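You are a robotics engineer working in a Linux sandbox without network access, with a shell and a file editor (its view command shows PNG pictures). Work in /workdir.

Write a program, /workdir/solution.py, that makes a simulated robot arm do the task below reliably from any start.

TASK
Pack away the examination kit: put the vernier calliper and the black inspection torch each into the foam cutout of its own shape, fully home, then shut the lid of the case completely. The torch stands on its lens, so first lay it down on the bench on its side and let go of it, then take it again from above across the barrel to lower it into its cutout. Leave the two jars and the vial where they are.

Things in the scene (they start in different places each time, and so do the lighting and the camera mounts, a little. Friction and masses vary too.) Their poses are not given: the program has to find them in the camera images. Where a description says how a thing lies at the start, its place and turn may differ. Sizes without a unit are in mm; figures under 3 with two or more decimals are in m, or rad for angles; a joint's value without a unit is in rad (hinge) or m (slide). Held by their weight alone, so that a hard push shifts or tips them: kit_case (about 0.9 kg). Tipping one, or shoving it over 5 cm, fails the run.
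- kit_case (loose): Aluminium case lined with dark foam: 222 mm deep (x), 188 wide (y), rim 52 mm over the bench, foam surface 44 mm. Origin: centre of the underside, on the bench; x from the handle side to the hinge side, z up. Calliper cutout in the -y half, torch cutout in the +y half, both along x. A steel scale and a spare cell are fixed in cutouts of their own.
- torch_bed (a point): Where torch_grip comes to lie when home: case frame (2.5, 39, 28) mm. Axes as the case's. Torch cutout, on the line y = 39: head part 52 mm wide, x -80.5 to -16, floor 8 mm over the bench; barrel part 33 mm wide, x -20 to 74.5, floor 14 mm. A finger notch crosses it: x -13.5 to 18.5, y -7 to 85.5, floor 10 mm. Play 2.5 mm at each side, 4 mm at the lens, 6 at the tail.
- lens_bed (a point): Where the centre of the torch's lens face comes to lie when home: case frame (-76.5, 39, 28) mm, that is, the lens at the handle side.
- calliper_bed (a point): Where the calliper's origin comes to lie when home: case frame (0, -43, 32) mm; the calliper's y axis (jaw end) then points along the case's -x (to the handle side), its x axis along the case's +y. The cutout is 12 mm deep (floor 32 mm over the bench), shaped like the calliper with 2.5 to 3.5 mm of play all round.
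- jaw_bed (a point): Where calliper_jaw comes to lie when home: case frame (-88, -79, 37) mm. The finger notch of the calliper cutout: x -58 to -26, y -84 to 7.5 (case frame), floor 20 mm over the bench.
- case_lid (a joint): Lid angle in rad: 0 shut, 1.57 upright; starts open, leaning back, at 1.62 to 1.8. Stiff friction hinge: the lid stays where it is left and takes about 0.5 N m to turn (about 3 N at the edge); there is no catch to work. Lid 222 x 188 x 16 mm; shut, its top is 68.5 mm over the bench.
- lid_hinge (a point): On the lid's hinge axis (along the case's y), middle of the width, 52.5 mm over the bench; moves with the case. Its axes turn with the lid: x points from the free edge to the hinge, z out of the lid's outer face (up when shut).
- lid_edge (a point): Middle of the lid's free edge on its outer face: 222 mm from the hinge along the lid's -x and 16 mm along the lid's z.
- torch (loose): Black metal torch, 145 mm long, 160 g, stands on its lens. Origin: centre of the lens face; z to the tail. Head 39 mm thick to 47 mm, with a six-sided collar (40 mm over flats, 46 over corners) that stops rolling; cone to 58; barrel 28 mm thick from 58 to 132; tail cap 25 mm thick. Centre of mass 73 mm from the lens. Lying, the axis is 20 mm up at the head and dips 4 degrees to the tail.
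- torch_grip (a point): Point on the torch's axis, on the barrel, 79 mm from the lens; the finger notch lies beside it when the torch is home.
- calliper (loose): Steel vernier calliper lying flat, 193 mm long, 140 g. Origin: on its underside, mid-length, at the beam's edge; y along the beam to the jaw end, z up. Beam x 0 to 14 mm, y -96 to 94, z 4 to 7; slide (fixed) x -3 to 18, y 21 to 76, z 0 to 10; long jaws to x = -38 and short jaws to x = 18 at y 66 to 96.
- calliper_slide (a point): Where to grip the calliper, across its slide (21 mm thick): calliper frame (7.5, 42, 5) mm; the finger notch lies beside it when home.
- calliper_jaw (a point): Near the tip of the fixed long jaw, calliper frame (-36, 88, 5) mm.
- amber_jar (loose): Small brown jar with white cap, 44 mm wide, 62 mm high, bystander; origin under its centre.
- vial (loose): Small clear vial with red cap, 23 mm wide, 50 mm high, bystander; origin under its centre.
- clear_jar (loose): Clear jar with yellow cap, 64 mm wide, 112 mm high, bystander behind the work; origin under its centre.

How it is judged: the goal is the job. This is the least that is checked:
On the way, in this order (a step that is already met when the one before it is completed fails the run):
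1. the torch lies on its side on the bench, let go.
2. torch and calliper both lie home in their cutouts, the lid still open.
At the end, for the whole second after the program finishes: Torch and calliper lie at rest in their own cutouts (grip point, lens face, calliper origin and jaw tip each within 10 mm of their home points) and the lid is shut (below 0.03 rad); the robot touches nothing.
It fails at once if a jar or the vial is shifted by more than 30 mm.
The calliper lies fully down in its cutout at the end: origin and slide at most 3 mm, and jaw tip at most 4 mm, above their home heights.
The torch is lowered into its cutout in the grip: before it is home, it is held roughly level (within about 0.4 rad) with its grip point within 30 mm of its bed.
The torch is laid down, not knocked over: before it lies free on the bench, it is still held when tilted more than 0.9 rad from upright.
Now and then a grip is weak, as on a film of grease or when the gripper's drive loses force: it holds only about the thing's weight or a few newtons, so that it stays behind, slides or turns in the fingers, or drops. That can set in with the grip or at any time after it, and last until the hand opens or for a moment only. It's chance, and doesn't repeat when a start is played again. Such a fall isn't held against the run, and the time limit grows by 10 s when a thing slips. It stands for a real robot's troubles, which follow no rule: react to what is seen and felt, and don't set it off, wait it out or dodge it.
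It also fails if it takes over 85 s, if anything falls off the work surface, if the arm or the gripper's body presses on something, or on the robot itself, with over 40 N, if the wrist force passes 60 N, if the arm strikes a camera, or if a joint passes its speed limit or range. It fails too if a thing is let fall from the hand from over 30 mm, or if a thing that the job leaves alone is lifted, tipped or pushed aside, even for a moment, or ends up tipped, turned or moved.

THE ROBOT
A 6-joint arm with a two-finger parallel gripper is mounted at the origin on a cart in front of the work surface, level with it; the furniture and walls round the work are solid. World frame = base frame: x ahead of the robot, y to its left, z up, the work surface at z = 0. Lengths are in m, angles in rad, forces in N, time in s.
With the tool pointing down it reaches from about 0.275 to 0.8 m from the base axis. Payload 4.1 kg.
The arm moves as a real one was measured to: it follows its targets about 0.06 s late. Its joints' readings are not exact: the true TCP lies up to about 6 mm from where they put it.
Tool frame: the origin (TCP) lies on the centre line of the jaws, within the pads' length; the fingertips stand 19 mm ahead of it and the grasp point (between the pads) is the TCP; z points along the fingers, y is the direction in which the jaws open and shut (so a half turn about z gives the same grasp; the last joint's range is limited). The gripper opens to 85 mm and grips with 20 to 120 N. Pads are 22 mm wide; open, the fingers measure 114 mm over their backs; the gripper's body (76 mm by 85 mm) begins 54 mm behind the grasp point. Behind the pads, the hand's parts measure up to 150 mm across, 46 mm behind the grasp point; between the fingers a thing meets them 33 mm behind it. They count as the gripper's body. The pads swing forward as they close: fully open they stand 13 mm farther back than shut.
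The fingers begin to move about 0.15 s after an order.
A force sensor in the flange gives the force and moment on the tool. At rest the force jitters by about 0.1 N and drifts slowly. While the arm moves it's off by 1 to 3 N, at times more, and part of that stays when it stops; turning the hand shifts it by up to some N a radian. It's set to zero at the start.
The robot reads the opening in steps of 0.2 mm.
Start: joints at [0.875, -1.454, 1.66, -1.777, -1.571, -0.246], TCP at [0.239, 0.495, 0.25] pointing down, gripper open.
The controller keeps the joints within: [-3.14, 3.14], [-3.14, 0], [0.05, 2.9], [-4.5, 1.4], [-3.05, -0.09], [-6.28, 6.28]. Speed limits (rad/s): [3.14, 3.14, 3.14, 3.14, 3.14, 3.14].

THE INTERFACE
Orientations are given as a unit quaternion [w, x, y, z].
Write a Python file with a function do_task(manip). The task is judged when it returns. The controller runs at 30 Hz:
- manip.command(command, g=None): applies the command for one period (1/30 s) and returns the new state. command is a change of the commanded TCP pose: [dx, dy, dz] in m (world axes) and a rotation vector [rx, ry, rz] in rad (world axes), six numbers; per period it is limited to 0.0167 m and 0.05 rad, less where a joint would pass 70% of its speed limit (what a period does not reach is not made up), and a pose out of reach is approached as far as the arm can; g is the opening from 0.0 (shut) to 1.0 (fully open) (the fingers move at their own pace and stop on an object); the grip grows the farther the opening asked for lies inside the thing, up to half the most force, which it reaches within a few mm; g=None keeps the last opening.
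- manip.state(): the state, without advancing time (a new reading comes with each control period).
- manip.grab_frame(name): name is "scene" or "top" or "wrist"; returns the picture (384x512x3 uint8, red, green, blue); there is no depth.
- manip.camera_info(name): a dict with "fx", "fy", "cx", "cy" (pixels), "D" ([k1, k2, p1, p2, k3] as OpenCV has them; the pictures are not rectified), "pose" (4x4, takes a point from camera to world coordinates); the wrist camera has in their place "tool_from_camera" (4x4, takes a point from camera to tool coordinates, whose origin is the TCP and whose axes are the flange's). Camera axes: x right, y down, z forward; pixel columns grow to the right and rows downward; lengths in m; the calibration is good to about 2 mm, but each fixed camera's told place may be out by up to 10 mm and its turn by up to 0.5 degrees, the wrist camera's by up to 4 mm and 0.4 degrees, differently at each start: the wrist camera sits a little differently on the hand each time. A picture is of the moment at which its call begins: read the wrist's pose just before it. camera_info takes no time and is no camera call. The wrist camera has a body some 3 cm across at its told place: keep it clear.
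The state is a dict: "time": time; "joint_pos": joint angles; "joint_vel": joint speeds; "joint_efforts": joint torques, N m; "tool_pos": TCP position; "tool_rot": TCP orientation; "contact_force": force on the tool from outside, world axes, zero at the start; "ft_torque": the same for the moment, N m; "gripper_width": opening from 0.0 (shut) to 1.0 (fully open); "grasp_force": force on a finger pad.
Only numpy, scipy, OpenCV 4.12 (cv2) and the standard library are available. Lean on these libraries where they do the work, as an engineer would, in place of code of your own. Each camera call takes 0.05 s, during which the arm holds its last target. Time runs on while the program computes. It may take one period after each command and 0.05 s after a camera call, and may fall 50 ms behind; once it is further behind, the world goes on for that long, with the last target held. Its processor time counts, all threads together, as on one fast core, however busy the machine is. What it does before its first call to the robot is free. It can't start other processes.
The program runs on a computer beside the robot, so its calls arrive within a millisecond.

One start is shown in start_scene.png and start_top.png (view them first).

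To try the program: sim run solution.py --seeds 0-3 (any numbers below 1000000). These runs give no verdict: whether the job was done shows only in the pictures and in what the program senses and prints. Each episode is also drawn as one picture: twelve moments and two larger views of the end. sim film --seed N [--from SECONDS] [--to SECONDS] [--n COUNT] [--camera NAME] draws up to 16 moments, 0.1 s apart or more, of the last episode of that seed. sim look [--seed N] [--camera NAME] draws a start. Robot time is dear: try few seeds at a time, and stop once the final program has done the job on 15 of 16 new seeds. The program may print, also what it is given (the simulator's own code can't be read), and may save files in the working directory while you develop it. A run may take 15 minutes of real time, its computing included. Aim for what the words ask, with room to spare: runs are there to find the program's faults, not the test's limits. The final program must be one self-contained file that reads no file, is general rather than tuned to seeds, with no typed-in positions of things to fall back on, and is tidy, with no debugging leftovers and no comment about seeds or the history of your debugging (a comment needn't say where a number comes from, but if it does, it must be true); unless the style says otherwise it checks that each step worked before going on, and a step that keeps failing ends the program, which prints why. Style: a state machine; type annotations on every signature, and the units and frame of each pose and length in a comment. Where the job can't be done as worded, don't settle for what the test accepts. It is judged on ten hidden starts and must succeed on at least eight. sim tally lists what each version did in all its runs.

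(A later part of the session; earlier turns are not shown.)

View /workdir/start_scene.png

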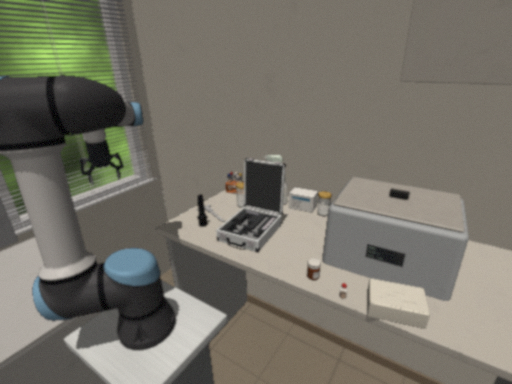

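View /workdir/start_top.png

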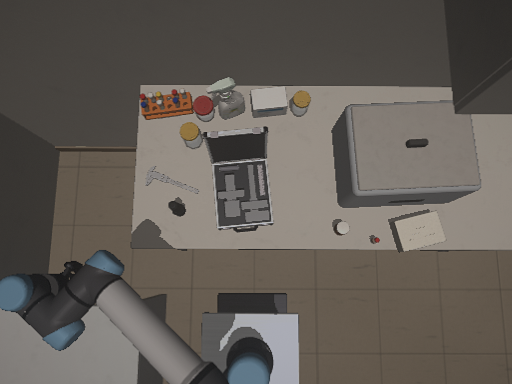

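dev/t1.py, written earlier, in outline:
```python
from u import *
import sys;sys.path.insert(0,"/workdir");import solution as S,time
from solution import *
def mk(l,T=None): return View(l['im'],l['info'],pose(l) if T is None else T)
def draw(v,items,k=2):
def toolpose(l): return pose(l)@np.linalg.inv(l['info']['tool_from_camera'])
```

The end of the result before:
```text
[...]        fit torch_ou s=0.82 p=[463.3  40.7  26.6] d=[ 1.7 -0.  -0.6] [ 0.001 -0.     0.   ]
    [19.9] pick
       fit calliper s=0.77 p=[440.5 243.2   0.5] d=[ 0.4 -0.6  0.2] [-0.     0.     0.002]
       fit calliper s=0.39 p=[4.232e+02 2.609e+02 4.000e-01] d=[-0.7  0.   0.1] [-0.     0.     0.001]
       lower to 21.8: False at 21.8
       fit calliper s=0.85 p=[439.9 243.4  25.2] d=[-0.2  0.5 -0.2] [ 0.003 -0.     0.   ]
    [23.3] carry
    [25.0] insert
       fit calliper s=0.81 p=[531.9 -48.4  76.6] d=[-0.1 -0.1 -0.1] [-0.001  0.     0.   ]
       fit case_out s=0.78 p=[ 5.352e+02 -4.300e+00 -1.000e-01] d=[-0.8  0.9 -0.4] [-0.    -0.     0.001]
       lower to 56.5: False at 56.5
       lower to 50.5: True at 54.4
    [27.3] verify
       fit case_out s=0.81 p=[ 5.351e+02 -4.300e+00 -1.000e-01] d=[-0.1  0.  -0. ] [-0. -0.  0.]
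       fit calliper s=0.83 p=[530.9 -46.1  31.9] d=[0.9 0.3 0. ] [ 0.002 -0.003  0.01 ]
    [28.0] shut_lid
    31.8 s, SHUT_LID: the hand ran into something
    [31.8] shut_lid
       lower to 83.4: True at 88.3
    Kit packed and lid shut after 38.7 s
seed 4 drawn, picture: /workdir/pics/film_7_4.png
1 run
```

View /workdir/pics/film_7_4.png

```bash
cd /workdir; cat > dev/tr.py <<'E'
import sys,pickle,numpy as np
np.set_printoptions(precision=1,suppress=True,linewidth=200)
L,T=pickle.load(open(f'data/r_{sys.argv[1]}.pkl','rb'))
k=int(sys.argv[4]) if len(sys.argv)>4 else 2
for r in T[(T[:,0]>float(sys.argv[2]))&(T[:,0]<float(sys.argv[3]))][::k]: print('%.2f'%r[0],r[1:4]*1e3,'err',(r[7:10]-r[1:4])*1e3,'F',r[10:13],'M',(r[13:16]*100).round(0),'w %.1f g %.1f'%(r[16],r[17]))
E
cat > dev/show.py <<'E'
from t1 import *
L,T=pickle.load(open(f'data/r_{sys.argv[1]}.pkl','rb'))
t0,t1=map(float,sys.argv[2:4]);o=[];seen={}
for l in L:
    if t0<=l['t']<=t1:
        k=(l['t'],l['name'])
        if k not in seen or l['s']>seen[k]['s']: seen[k]=l
for l in seen.values():
    K=l['K'];v=View(l['ims'][0],dict(fx=K[0,0],fy=K[1,1],cx=K[0,2],cy=K[1,2],D=l['D']),l['poses'][0])
    d=draw(v,[(getattr(S,l['name']),l['pose'])],2).copy();d=cv2.resize(d,None,fx=.65,fy=.65,interpolation=cv2.INTER_AREA)
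    o.append(cv2.putText(d,'%.1f %s %.2f'%(l['t'],l['name'],l['s']),(5,20),0,.6,(0,255,0),2))
while len(o)%3:o.append(o[0]*0)
cv2.imwrite('m.png',np.vstack([np.hstack(o[i:i+3]) for i in range(0,len(o),3)]))
E
python3 dev/tr.py 23602 29.5 38.7 3; python3 dev/show.py 23602 4 30; sim film --seed 4 --from 29.5 --to 33 --n 12
```

View /workdir/m.png

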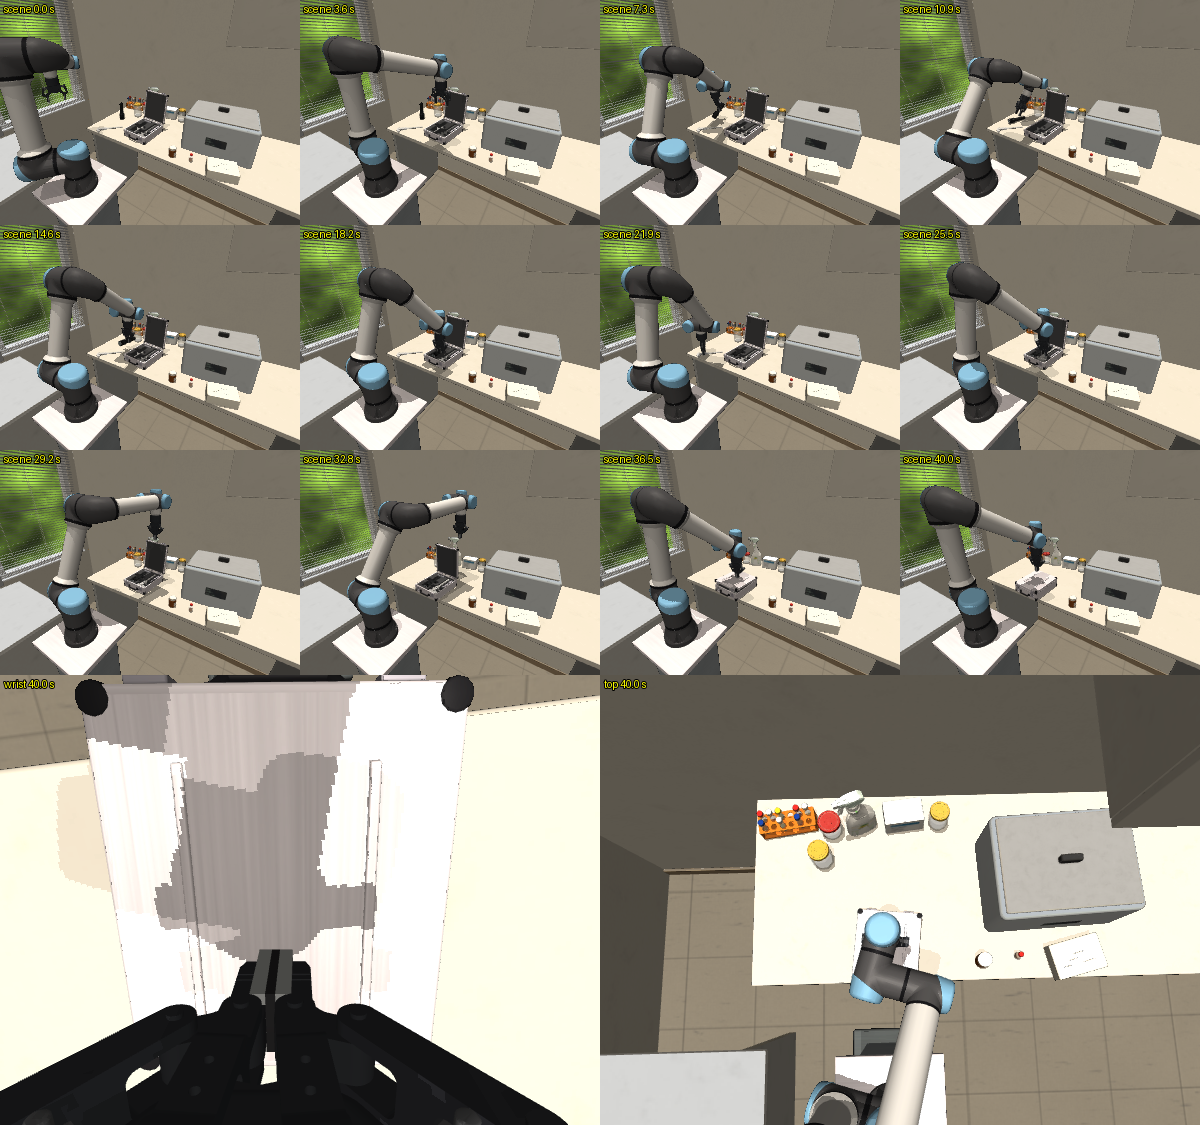

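```text
29.52 [738.  -23.1 296.8] err [-1.1 -0.   3.1] F [ 6.4 -0.3 -0.7] M [ -2. -33.  -4.] w 0.0 g 0.0
29.62 [738.1 -23.1 294.9] err [ 0.1 -0.  -0.4] F [ 5.4  0.4 -0.5] M [  1. -18.  -1.] w 0.0 g 0.0
29.73 [738.1 -23.1 294.9] err [ 0.  -0.  -0.3] F [ 5.4  0.1 -0. ] M [  1. -16.  -1.] w 0.0 g 0.0
29.82 [738.1 -23.1 293.8] err [ 0.  -0.   0.8] F [5.5 0.  0.2] M [ -0. -14.  -3.] w 0.0 g 0.0
29.93 [738.1 -23.1 287.3] err [ 0.1 -0.   4. ] F [ 5.5 -0.3  1.2] M [ -0. -16.  -2.] w 0.0 g 0.0
30.02 [738.1 -23.1 275.4] err [ 0.1 -0.   6.3] F [ 5.3 -1.2  1.2] M [  1. -17.  -5.] w 0.0 g 0.0
30.12 [736.5 -22.9 264.1] err [ 1.1 -0.2  5. ] F [ 5.1 -0.4 -0.6] M [ -2. -24.  -2.] w 0.0 g 0.0
30.23 [729.1 -22.2 258.5] err [ 4.1 -0.4  1.5] F [ 6.8  0.1 -0.9] M [ -1. -30.  -3.] w 0.0 g 0.0
30.32 [717.  -21.1 258.5] err [ 5.9 -0.6 -0.9] F [ 5.7  0.9 -1.3] M [ -0. -22.  -1.] w 0.0 g 0.0
30.43 [704.4 -20.  260.9] err [ 6.  -0.6 -1.5] F [ 6.1  0.2 -1.3] M [  1. -18.  -2.] w 0.0 g 0.0
30.52 [691.8 -18.8 263.6] err [ 6.1 -0.6 -1.4] F [ 8.2 -0.3 -2. ] M [ -2. -75.  -4.] w 0.0 g 1.1
30.62 [679.  -17.6 265.5] err [ 6.2 -0.6 -1. ] F [ 8.  -0.2 -2. ] M [ -4. -73.  -3.] w 0.0 g 1.1
30.73 [666.1 -16.4 266.6] err [ 6.2 -0.6 -0.5] F [ 7.8  0.4 -1.6] M [ -4. -76.  -3.] w 0.0 g 1.1
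30.82 [653.2 -15.2 266.8] err [ 6.2 -0.6 -0.1] F [ 7.6 -0.1 -1.3] M [ -4. -75.  -4.] w 0.0 g 1.1
30.93 [640.3 -14.  266.1] err [ 6.3 -0.6  0.4] F [ 8.1 -0.1  1.4] M [ -3. -77.  -3.] w 0.0 g 1.2
31.02 [627.4 -12.8 264.6] err [ 6.4 -0.6  1.2] F [7.8 0.6 2.8] M [ -4. -80.  -4.] w 0.0 g 1.4
31.12 [614.7 -11.6 262.2] err [ 6.3 -0.6  1.6] F [ 8.6 -0.1  3.1] M [ -6. -81.  -4.] w 0.0 g 1.3
31.23 [602.2 -10.5 259. ] err [ 6.2 -0.6  2. ] F [ 8.4 -0.5  2.8] M [ -5. -80.  -2.] w 0.0 g 1.3
31.32 [589.9  -9.3 254.9] err [ 6.1 -0.6  2.4] F [ 7.9 -0.4  3. ] M [ -7. -75.  -1.] w 0.0 g 1.3
31.43 [585.9  -9.  253.4] err [-0.3 -0.1  1.5] F [ 7.4 -1.1  9.6] M [-32. -89.  -2.] w -0.0 g 1.9
31.52 [598.1 -10.1 257.7] err [-6.2  0.7 -1.5] F [ 5.2 -0.2  0. ] M [ -1. -12.  -3.] w 0.0 g 0.0
31.62 [610.5 -11.3 261.2] err [-6.   0.6 -1.3] F [ 4.8 -0.   0.4] M [  0. -16.  -2.] w 0.0 g 0.0
31.73 [614.7 -11.6 262.2] err [-0.3 -0.1  0. ] F [6.5 0.3 0.4] M [ -2. -36.  -3.] w 0.0 g 0.0
31.82 [614.6 -11.6 262.3] err [ 0.2 -0.  -0.2] F [ 5.3 -0.  -0. ] M [ -0. -16.  -1.] w 0.0 g 0.0
31.93 [610.8 -11.3 266.4] err [ 2.5 -0.3 -2.9] F [ 6.1 -0.4 -1.4] M [ -2. -29.  -2.] w 0.0 g 0.0
32.02 [597.  -10.  280.9] err [ 7.3 -0.7 -8.7] F [ 7.4  0.3 -1.3] M [ -1. -34.  -5.] w 0.0 g 0.0
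32.12 [580.5  -8.5 300.6] err [ 7.2 -0.7 -9.6] F [ 4.4 -0.1 -0.8] M [ 1. -5. -4.] w 0.0 g 0.0
32.23 [583.   -8.7 312.4] err [-3.5  0.5 -3.9] F [2.  0.1 1.6] M [ 4. 29. -3.] w 0.0 g 0.0
32.33 [607.3 -11.  314.8] err [-12.9   1.3   0.7] F [4.1 0.1 1.1] M [ 1. 10. -3.] w 0.0 g 0.0
32.42 [637.1 -13.7 314.9] err [-14.3   1.4   0.8] F [ 4.9  0.6 -0.2] M [ -0. -15.  -2.] w 0.0 g 0.0
32.52 [667.  -16.5 314.9] err [-14.2   1.3   0.3] F [ 3.7 -0.3 -0.6] M [ -1. -15.  -2.] w 0.0 g 0.0
32.62 [696.8 -19.3 314.8] err [-14.1   1.3   0.2] F [ 4.2 -0.2  1.1] M [  0. -15.  -1.] w 0.0 g 0.0
32.73 [723.1 -21.7 311.6] err [-11.6   1.    2.4] F [ 6.9 -0.   1.1] M [ -1. -30.  -4.] w 0.0 g 0.0
32.83 [736.2 -22.9 301.9] err [-4.5  0.3  4.8] F [7.1 0.5 1. ] M [ -3. -43.  -2.] w 0.0 g 0.0
32.92 [738.1 -23.1 295.5] err [-0.2 -0.1  1.6] F [ 5.9 -0.6 -1.5] M [ -0. -27.  -4.] w 0.0 g 0.0
33.02 [738.1 -23.1 294.9] err [ 0.  -0.  -0.6] F [ 5.5  0.2 -0.3] M [  3. -16.  -3.] w 0.0 g 0.0
33.12 [738.1 -23.1 294.8] err [ 0.   0.  -0.1] F [5.3 0.1 0.3] M [  2. -16.  -3.] w 0.0 g 0.0
33.23 [738.1 -23.1 292.4] err [ 0.  -0.   1.7] F [ 5.3 -0.1  0.6] M [  0. -17.  -2.] w 0.0 g 0.0
33.33 [738.1 -23.1 283.7] err [ 0.1 -0.   5.1] F [6.1 0.2 1.5] M [ -0. -17.  -3.] w 0.0 g 0.0
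33.42 [737.9 -23.1 271.2] err [ 0.2 -0.   6.3] F [ 6.1 -0.   0.1] M [ -0. -18.  -3.] w 0.0 g 0.0
33.52 [734.8 -22.8 261.4] err [ 2.  -0.3  4. ] F [ 6.1  0.1 -0.7] M [ -1. -27.  -3.] w 0.0 g 0.0
33.62 [725.3 -21.9 258.1] err [ 5.  -0.5  0.4] F [ 5.7  0.3 -0.6] M [  1. -25.  -4.] w 0.0 g 0.0
33.73 [712.8 -20.7 259.2] err [ 6.  -0.6 -1.2] F [ 6.4  0.5 -0.1] M [ -1. -17.  -2.] w 0.0 g 0.0
33.83 [700.2 -19.6 261.8] err [ 6.  -0.5 -1.5] F [ 5.9  0.7 -0.3] M [ -0. -17.  -2.] w 0.0 g 0.0
33.92 [687.5 -18.4 264.3] err [ 6.1 -0.6 -1.1] F [5.9 0.8 0.7] M [  0. -17.  -3.] w 0.0 g 0.0
34.02 [674.7 -17.2 265.9] err [ 6.1 -0.6 -0.6] F [ 5.7 -0.1 -0.8] M [  1. -19.  -4.] w 0.0 g 0.0
34.12 [661.8 -16.  266.7] err [ 6.1 -0.6 -0.2] F [ 5.9  0.4 -0.5] M [  1. -17.  -4.] w 0.0 g 0.0
34.23 [648.9 -14.8 266.6] err [ 6.2 -0.6  0.2] F [ 5.6 -0.4  0. ] M [ -1. -17.  -4.] w 0.0 g 0.0
34.33 [636.  -13.6 265.7] err [ 6.1 -0.6  0.6] F [ 5.8 -0.6  0.1] M [  0. -17.  -2.] w 0.0 g 0.0
34.42 [623.2 -12.4 263.9] err [ 6.1 -0.5  1. ] F [ 4.6 -0.6 -0.5] M [  1. -15.  -4.] w 0.0 g 0.0
34.52 [610.5 -11.3 261.2] err [ 6.  -0.6  1.4] F [ 5.5 -0.9  0.4] M [ -0. -17.  -2.] w 0.0 g 0.0
34.62 [598.1 -10.1 257.7] err [ 5.9 -0.5  1.8] F [5.9 0.4 0.9] M [  2. -17.  -3.] w 0.0 g 0.0
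34.73 [585.9  -9.  253.4] err [ 5.8 -0.5  2.2] F [ 5.1  0.  -0.3] M [  3. -16.  -5.] w 0.0 g 0.0
34.83 [574.   -7.9 248.3] err [ 6.4 -0.7  3.7] F [8.1 0.7 6.6] M [ -9. -97.  -2.] w -0.0 g 1.5
34.92 [562.5  -6.8 242.4] err [ 5.8 -0.6  3.5] F [ 7.8 -0.6  3.4] M [ -7. -83.  -3.] w -0.0 g 1.5
35.02 [551.4  -5.8 235.7] err [ 5.6 -0.6  3.7] F [ 8.2 -0.2  3.8] M [ -7. -80.  -4.] w -0.0 g 1.5
35.12 [540.7  -4.8 228.4] err [ 5.3 -0.5  4.1] F [7.8 0.1 3.5] M [ -5. -71.  -1.] w -0.0 g 1.5
35.23 [530.6  -3.9 220.3] err [ 5.1 -0.5  4.4] F [ 8.  -0.3  3.9] M [ -5. -60.  -5.] w -0.0 g 1.5
35.33 [521.1  -3.  211.6] err [ 4.8 -0.5  4.7] F [ 7.1 -0.3  2.9] M [ -2. -53.  -3.] w -0.0 g 1.5
35.42 [512.1  -2.1 202.2] err [ 4.5 -0.5  5. ] F [6.2 0.3 4. ] M [ -3. -43.  -3.] w -0.0 g 1.4
35.52 [503.8  -1.4 192.3] err [ 4.1 -0.4  5.1] F [ 6.4 -0.4  3.8] M [ -2. -32.  -2.] w -0.0 g 1.4
35.62 [496.1  -0.7 181.8] err [ 3.8 -0.4  5.4] F [6.6 0.3 4.3] M [ -1. -24.  -3.] w -0.0 g 1.3
35.73 [489.2  -0.  170.9] err [ 3.4 -0.4  5.6] F [5.6 0.5 3.2] M [ -1. -16.  -2.] w -0.0 g 1.3
35.83 [482.9   0.6 159.5] err [ 3.1 -0.3  5.7] F [ 5.6 -0.   3.6] M [ 1. -6. -2.] w -0.0 g 1.3
35.92 [477.5   1.1 147.7] err [ 2.7 -0.3  5.9] F [ 5.5 -0.5  3.3] M [ 4.  3. -2.] w -0.0 g 1.2
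36.02 [472.9   1.5 135.6] err [ 2.2 -0.2  6. ] F [ 5.3 -0.2  3.7] M [ 3.  9. -4.] w -0.0 g 1.1
36.12 [469.    1.9 123.2] err [ 1.8 -0.2  6. ] F [4.  0.4 2.9] M [ 6. 17. -3.] w -0.0 g 1.1
36.23 [466.    2.1 110.7] err [ 1.4 -0.1  6. ] F [3.9 0.8 2.9] M [ 5. 25. -4.] w -0.0 g 1.0
36.33 [464.1   2.3 101. ] err [ 0.7 -0.1  4.1] F [4.  0.6 1.6] M [ 4. 22. -1.] w -0.0 g 0.8
36.42 [463.5   2.4  97.4] err [-0.   0.   1.1] F [ 4.  -0.2  1.1] M [ 2. 18. -1.] w -0.0 g 0.7
36.52 [463.5   2.4  97.1] err [-0.2  0.  -0.1] F [3.9 0.2 1.7] M [ 5. 26. -4.] w -0.0 g 0.8
36.62 [463.5   2.4  96.9] err [-0.  -0.   0.2] F [ 5.5 -0.1  0.7] M [ -1. -14.  -2.] w -0.0 g 0.1
36.73 [463.5   2.4  96.2] err [-0.  -0.   0.4] F [4.1 0.3 1.7] M [ 4. 27. -5.] w -0.0 g 0.8
36.83 [463.5   2.4  95.5] err [-0.1  0.   0.4] F [4.  0.4 1.9] M [ 6. 27. -2.] w -0.0 g 0.8
36.92 [463.5   2.4  94.8] err [-0.1  0.   0.4] F [4.  0.2 1.7] M [ 5. 28. -3.] w -0.0 g 0.8
37.02 [463.5   2.4  94.1] err [-0.1  0.   0.4] F [4.1 0.4 1.8] M [ 6. 27. -2.] w -0.0 g 0.8
37.12 [463.5   2.4  93.4] err [-0.1 -0.   0.4] F [ 3.9 -0.2  1.5] M [ 5. 28. -4.] w -0.0 g 0.8
37.23 [463.5   2.4  92.7] err [-0.1  0.   0.4] F [4.  0.3 1.3] M [ 5. 31. -4.] w -0.0 g 0.8
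37.33 [463.5   2.4  92. ] err [-0.1 -0.   0.3] F [3.9 0.3 1.7] M [ 5. 30. -1.] w -0.0 g 0.8
37.42 [463.5   2.4  91.3] err [-0.1  0.   0.3] F [4.  0.8 1.7] M [ 7. 32. -2.] w -0.0 g 0.8
37.52 [463.5   2.4  90.6] err [-0.1 -0.   0.4] F [3.8 0.4 1.8] M [ 6. 29. -3.] w -0.0 g 0.8
37.62 [463.5   2.4  89.9] err [-0.1  0.   0.3] F [4.1 0.4 1.8] M [ 7. 31. -2.] w -0.0 g 0.8
37.73 [463.5   2.4  89.2] err [-0.1 -0.   0.3] F [4.  0.6 1.7] M [ 7. 28. -3.] w -0.0 g 0.8
37.83 [463.5   2.4  88.5] err [-0.1  0.   0.3] F [3.9 0.3 1.5] M [ 5. 31. -5.] w -0.0 g 0.8
37.92 [463.5   2.4  87.8] err [-0.1 -0.   0.3] F [2.3 0.3 4.9] M [11. 58. -3.] w -0.0 g 3.0
38.02 [463.5   2.4  88.4] err [ 0.1 -0.  -0.1] F [ 5.2  0.2 -0.2] M [ -1. -16.  -4.] w 0.0 g 0.0
38.12 [463.5   2.4  92.1] err [-0.1  0.1 -2.5] F [ 5.2 -0.3 -1. ] M [  1. -16.  -3.] w 0.0 g 0.0
38.23 [463.5   2.4 105.5] err [-0.3  0.1 -7.6] F [ 5.1 -0.2 -0.8] M [ -0. -15.  -0.] w 0.0 g 0.0
38.33 [463.5   2.4 124.8] err [-0.2  0.  -9.6] F [ 5.7 -0.2 -1.2] M [ -2. -18.  -4.] w 0.0 g 0.0
38.42 [463.5   2.4 141.1] err [ 0.1 -0.  -7. ] F [6.1 0.6 1.1] M [  0. -18.  -3.] w 0.0 g 0.0
38.52 [463.5   2.4 147.7] err [ 0.3 -0.1 -1.9] F [4.8 0.1 1.7] M [ -1. -17.  -3.] w 0.0 g 0.0
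38.62 [463.5   2.4 148.3] err [ 0.2 -0.   0.2] F [5.6 0.  0.2] M [  1. -17.  -2.] w 0.0 g 0.0
picture: /workdir/pics/part_0_4.png
```

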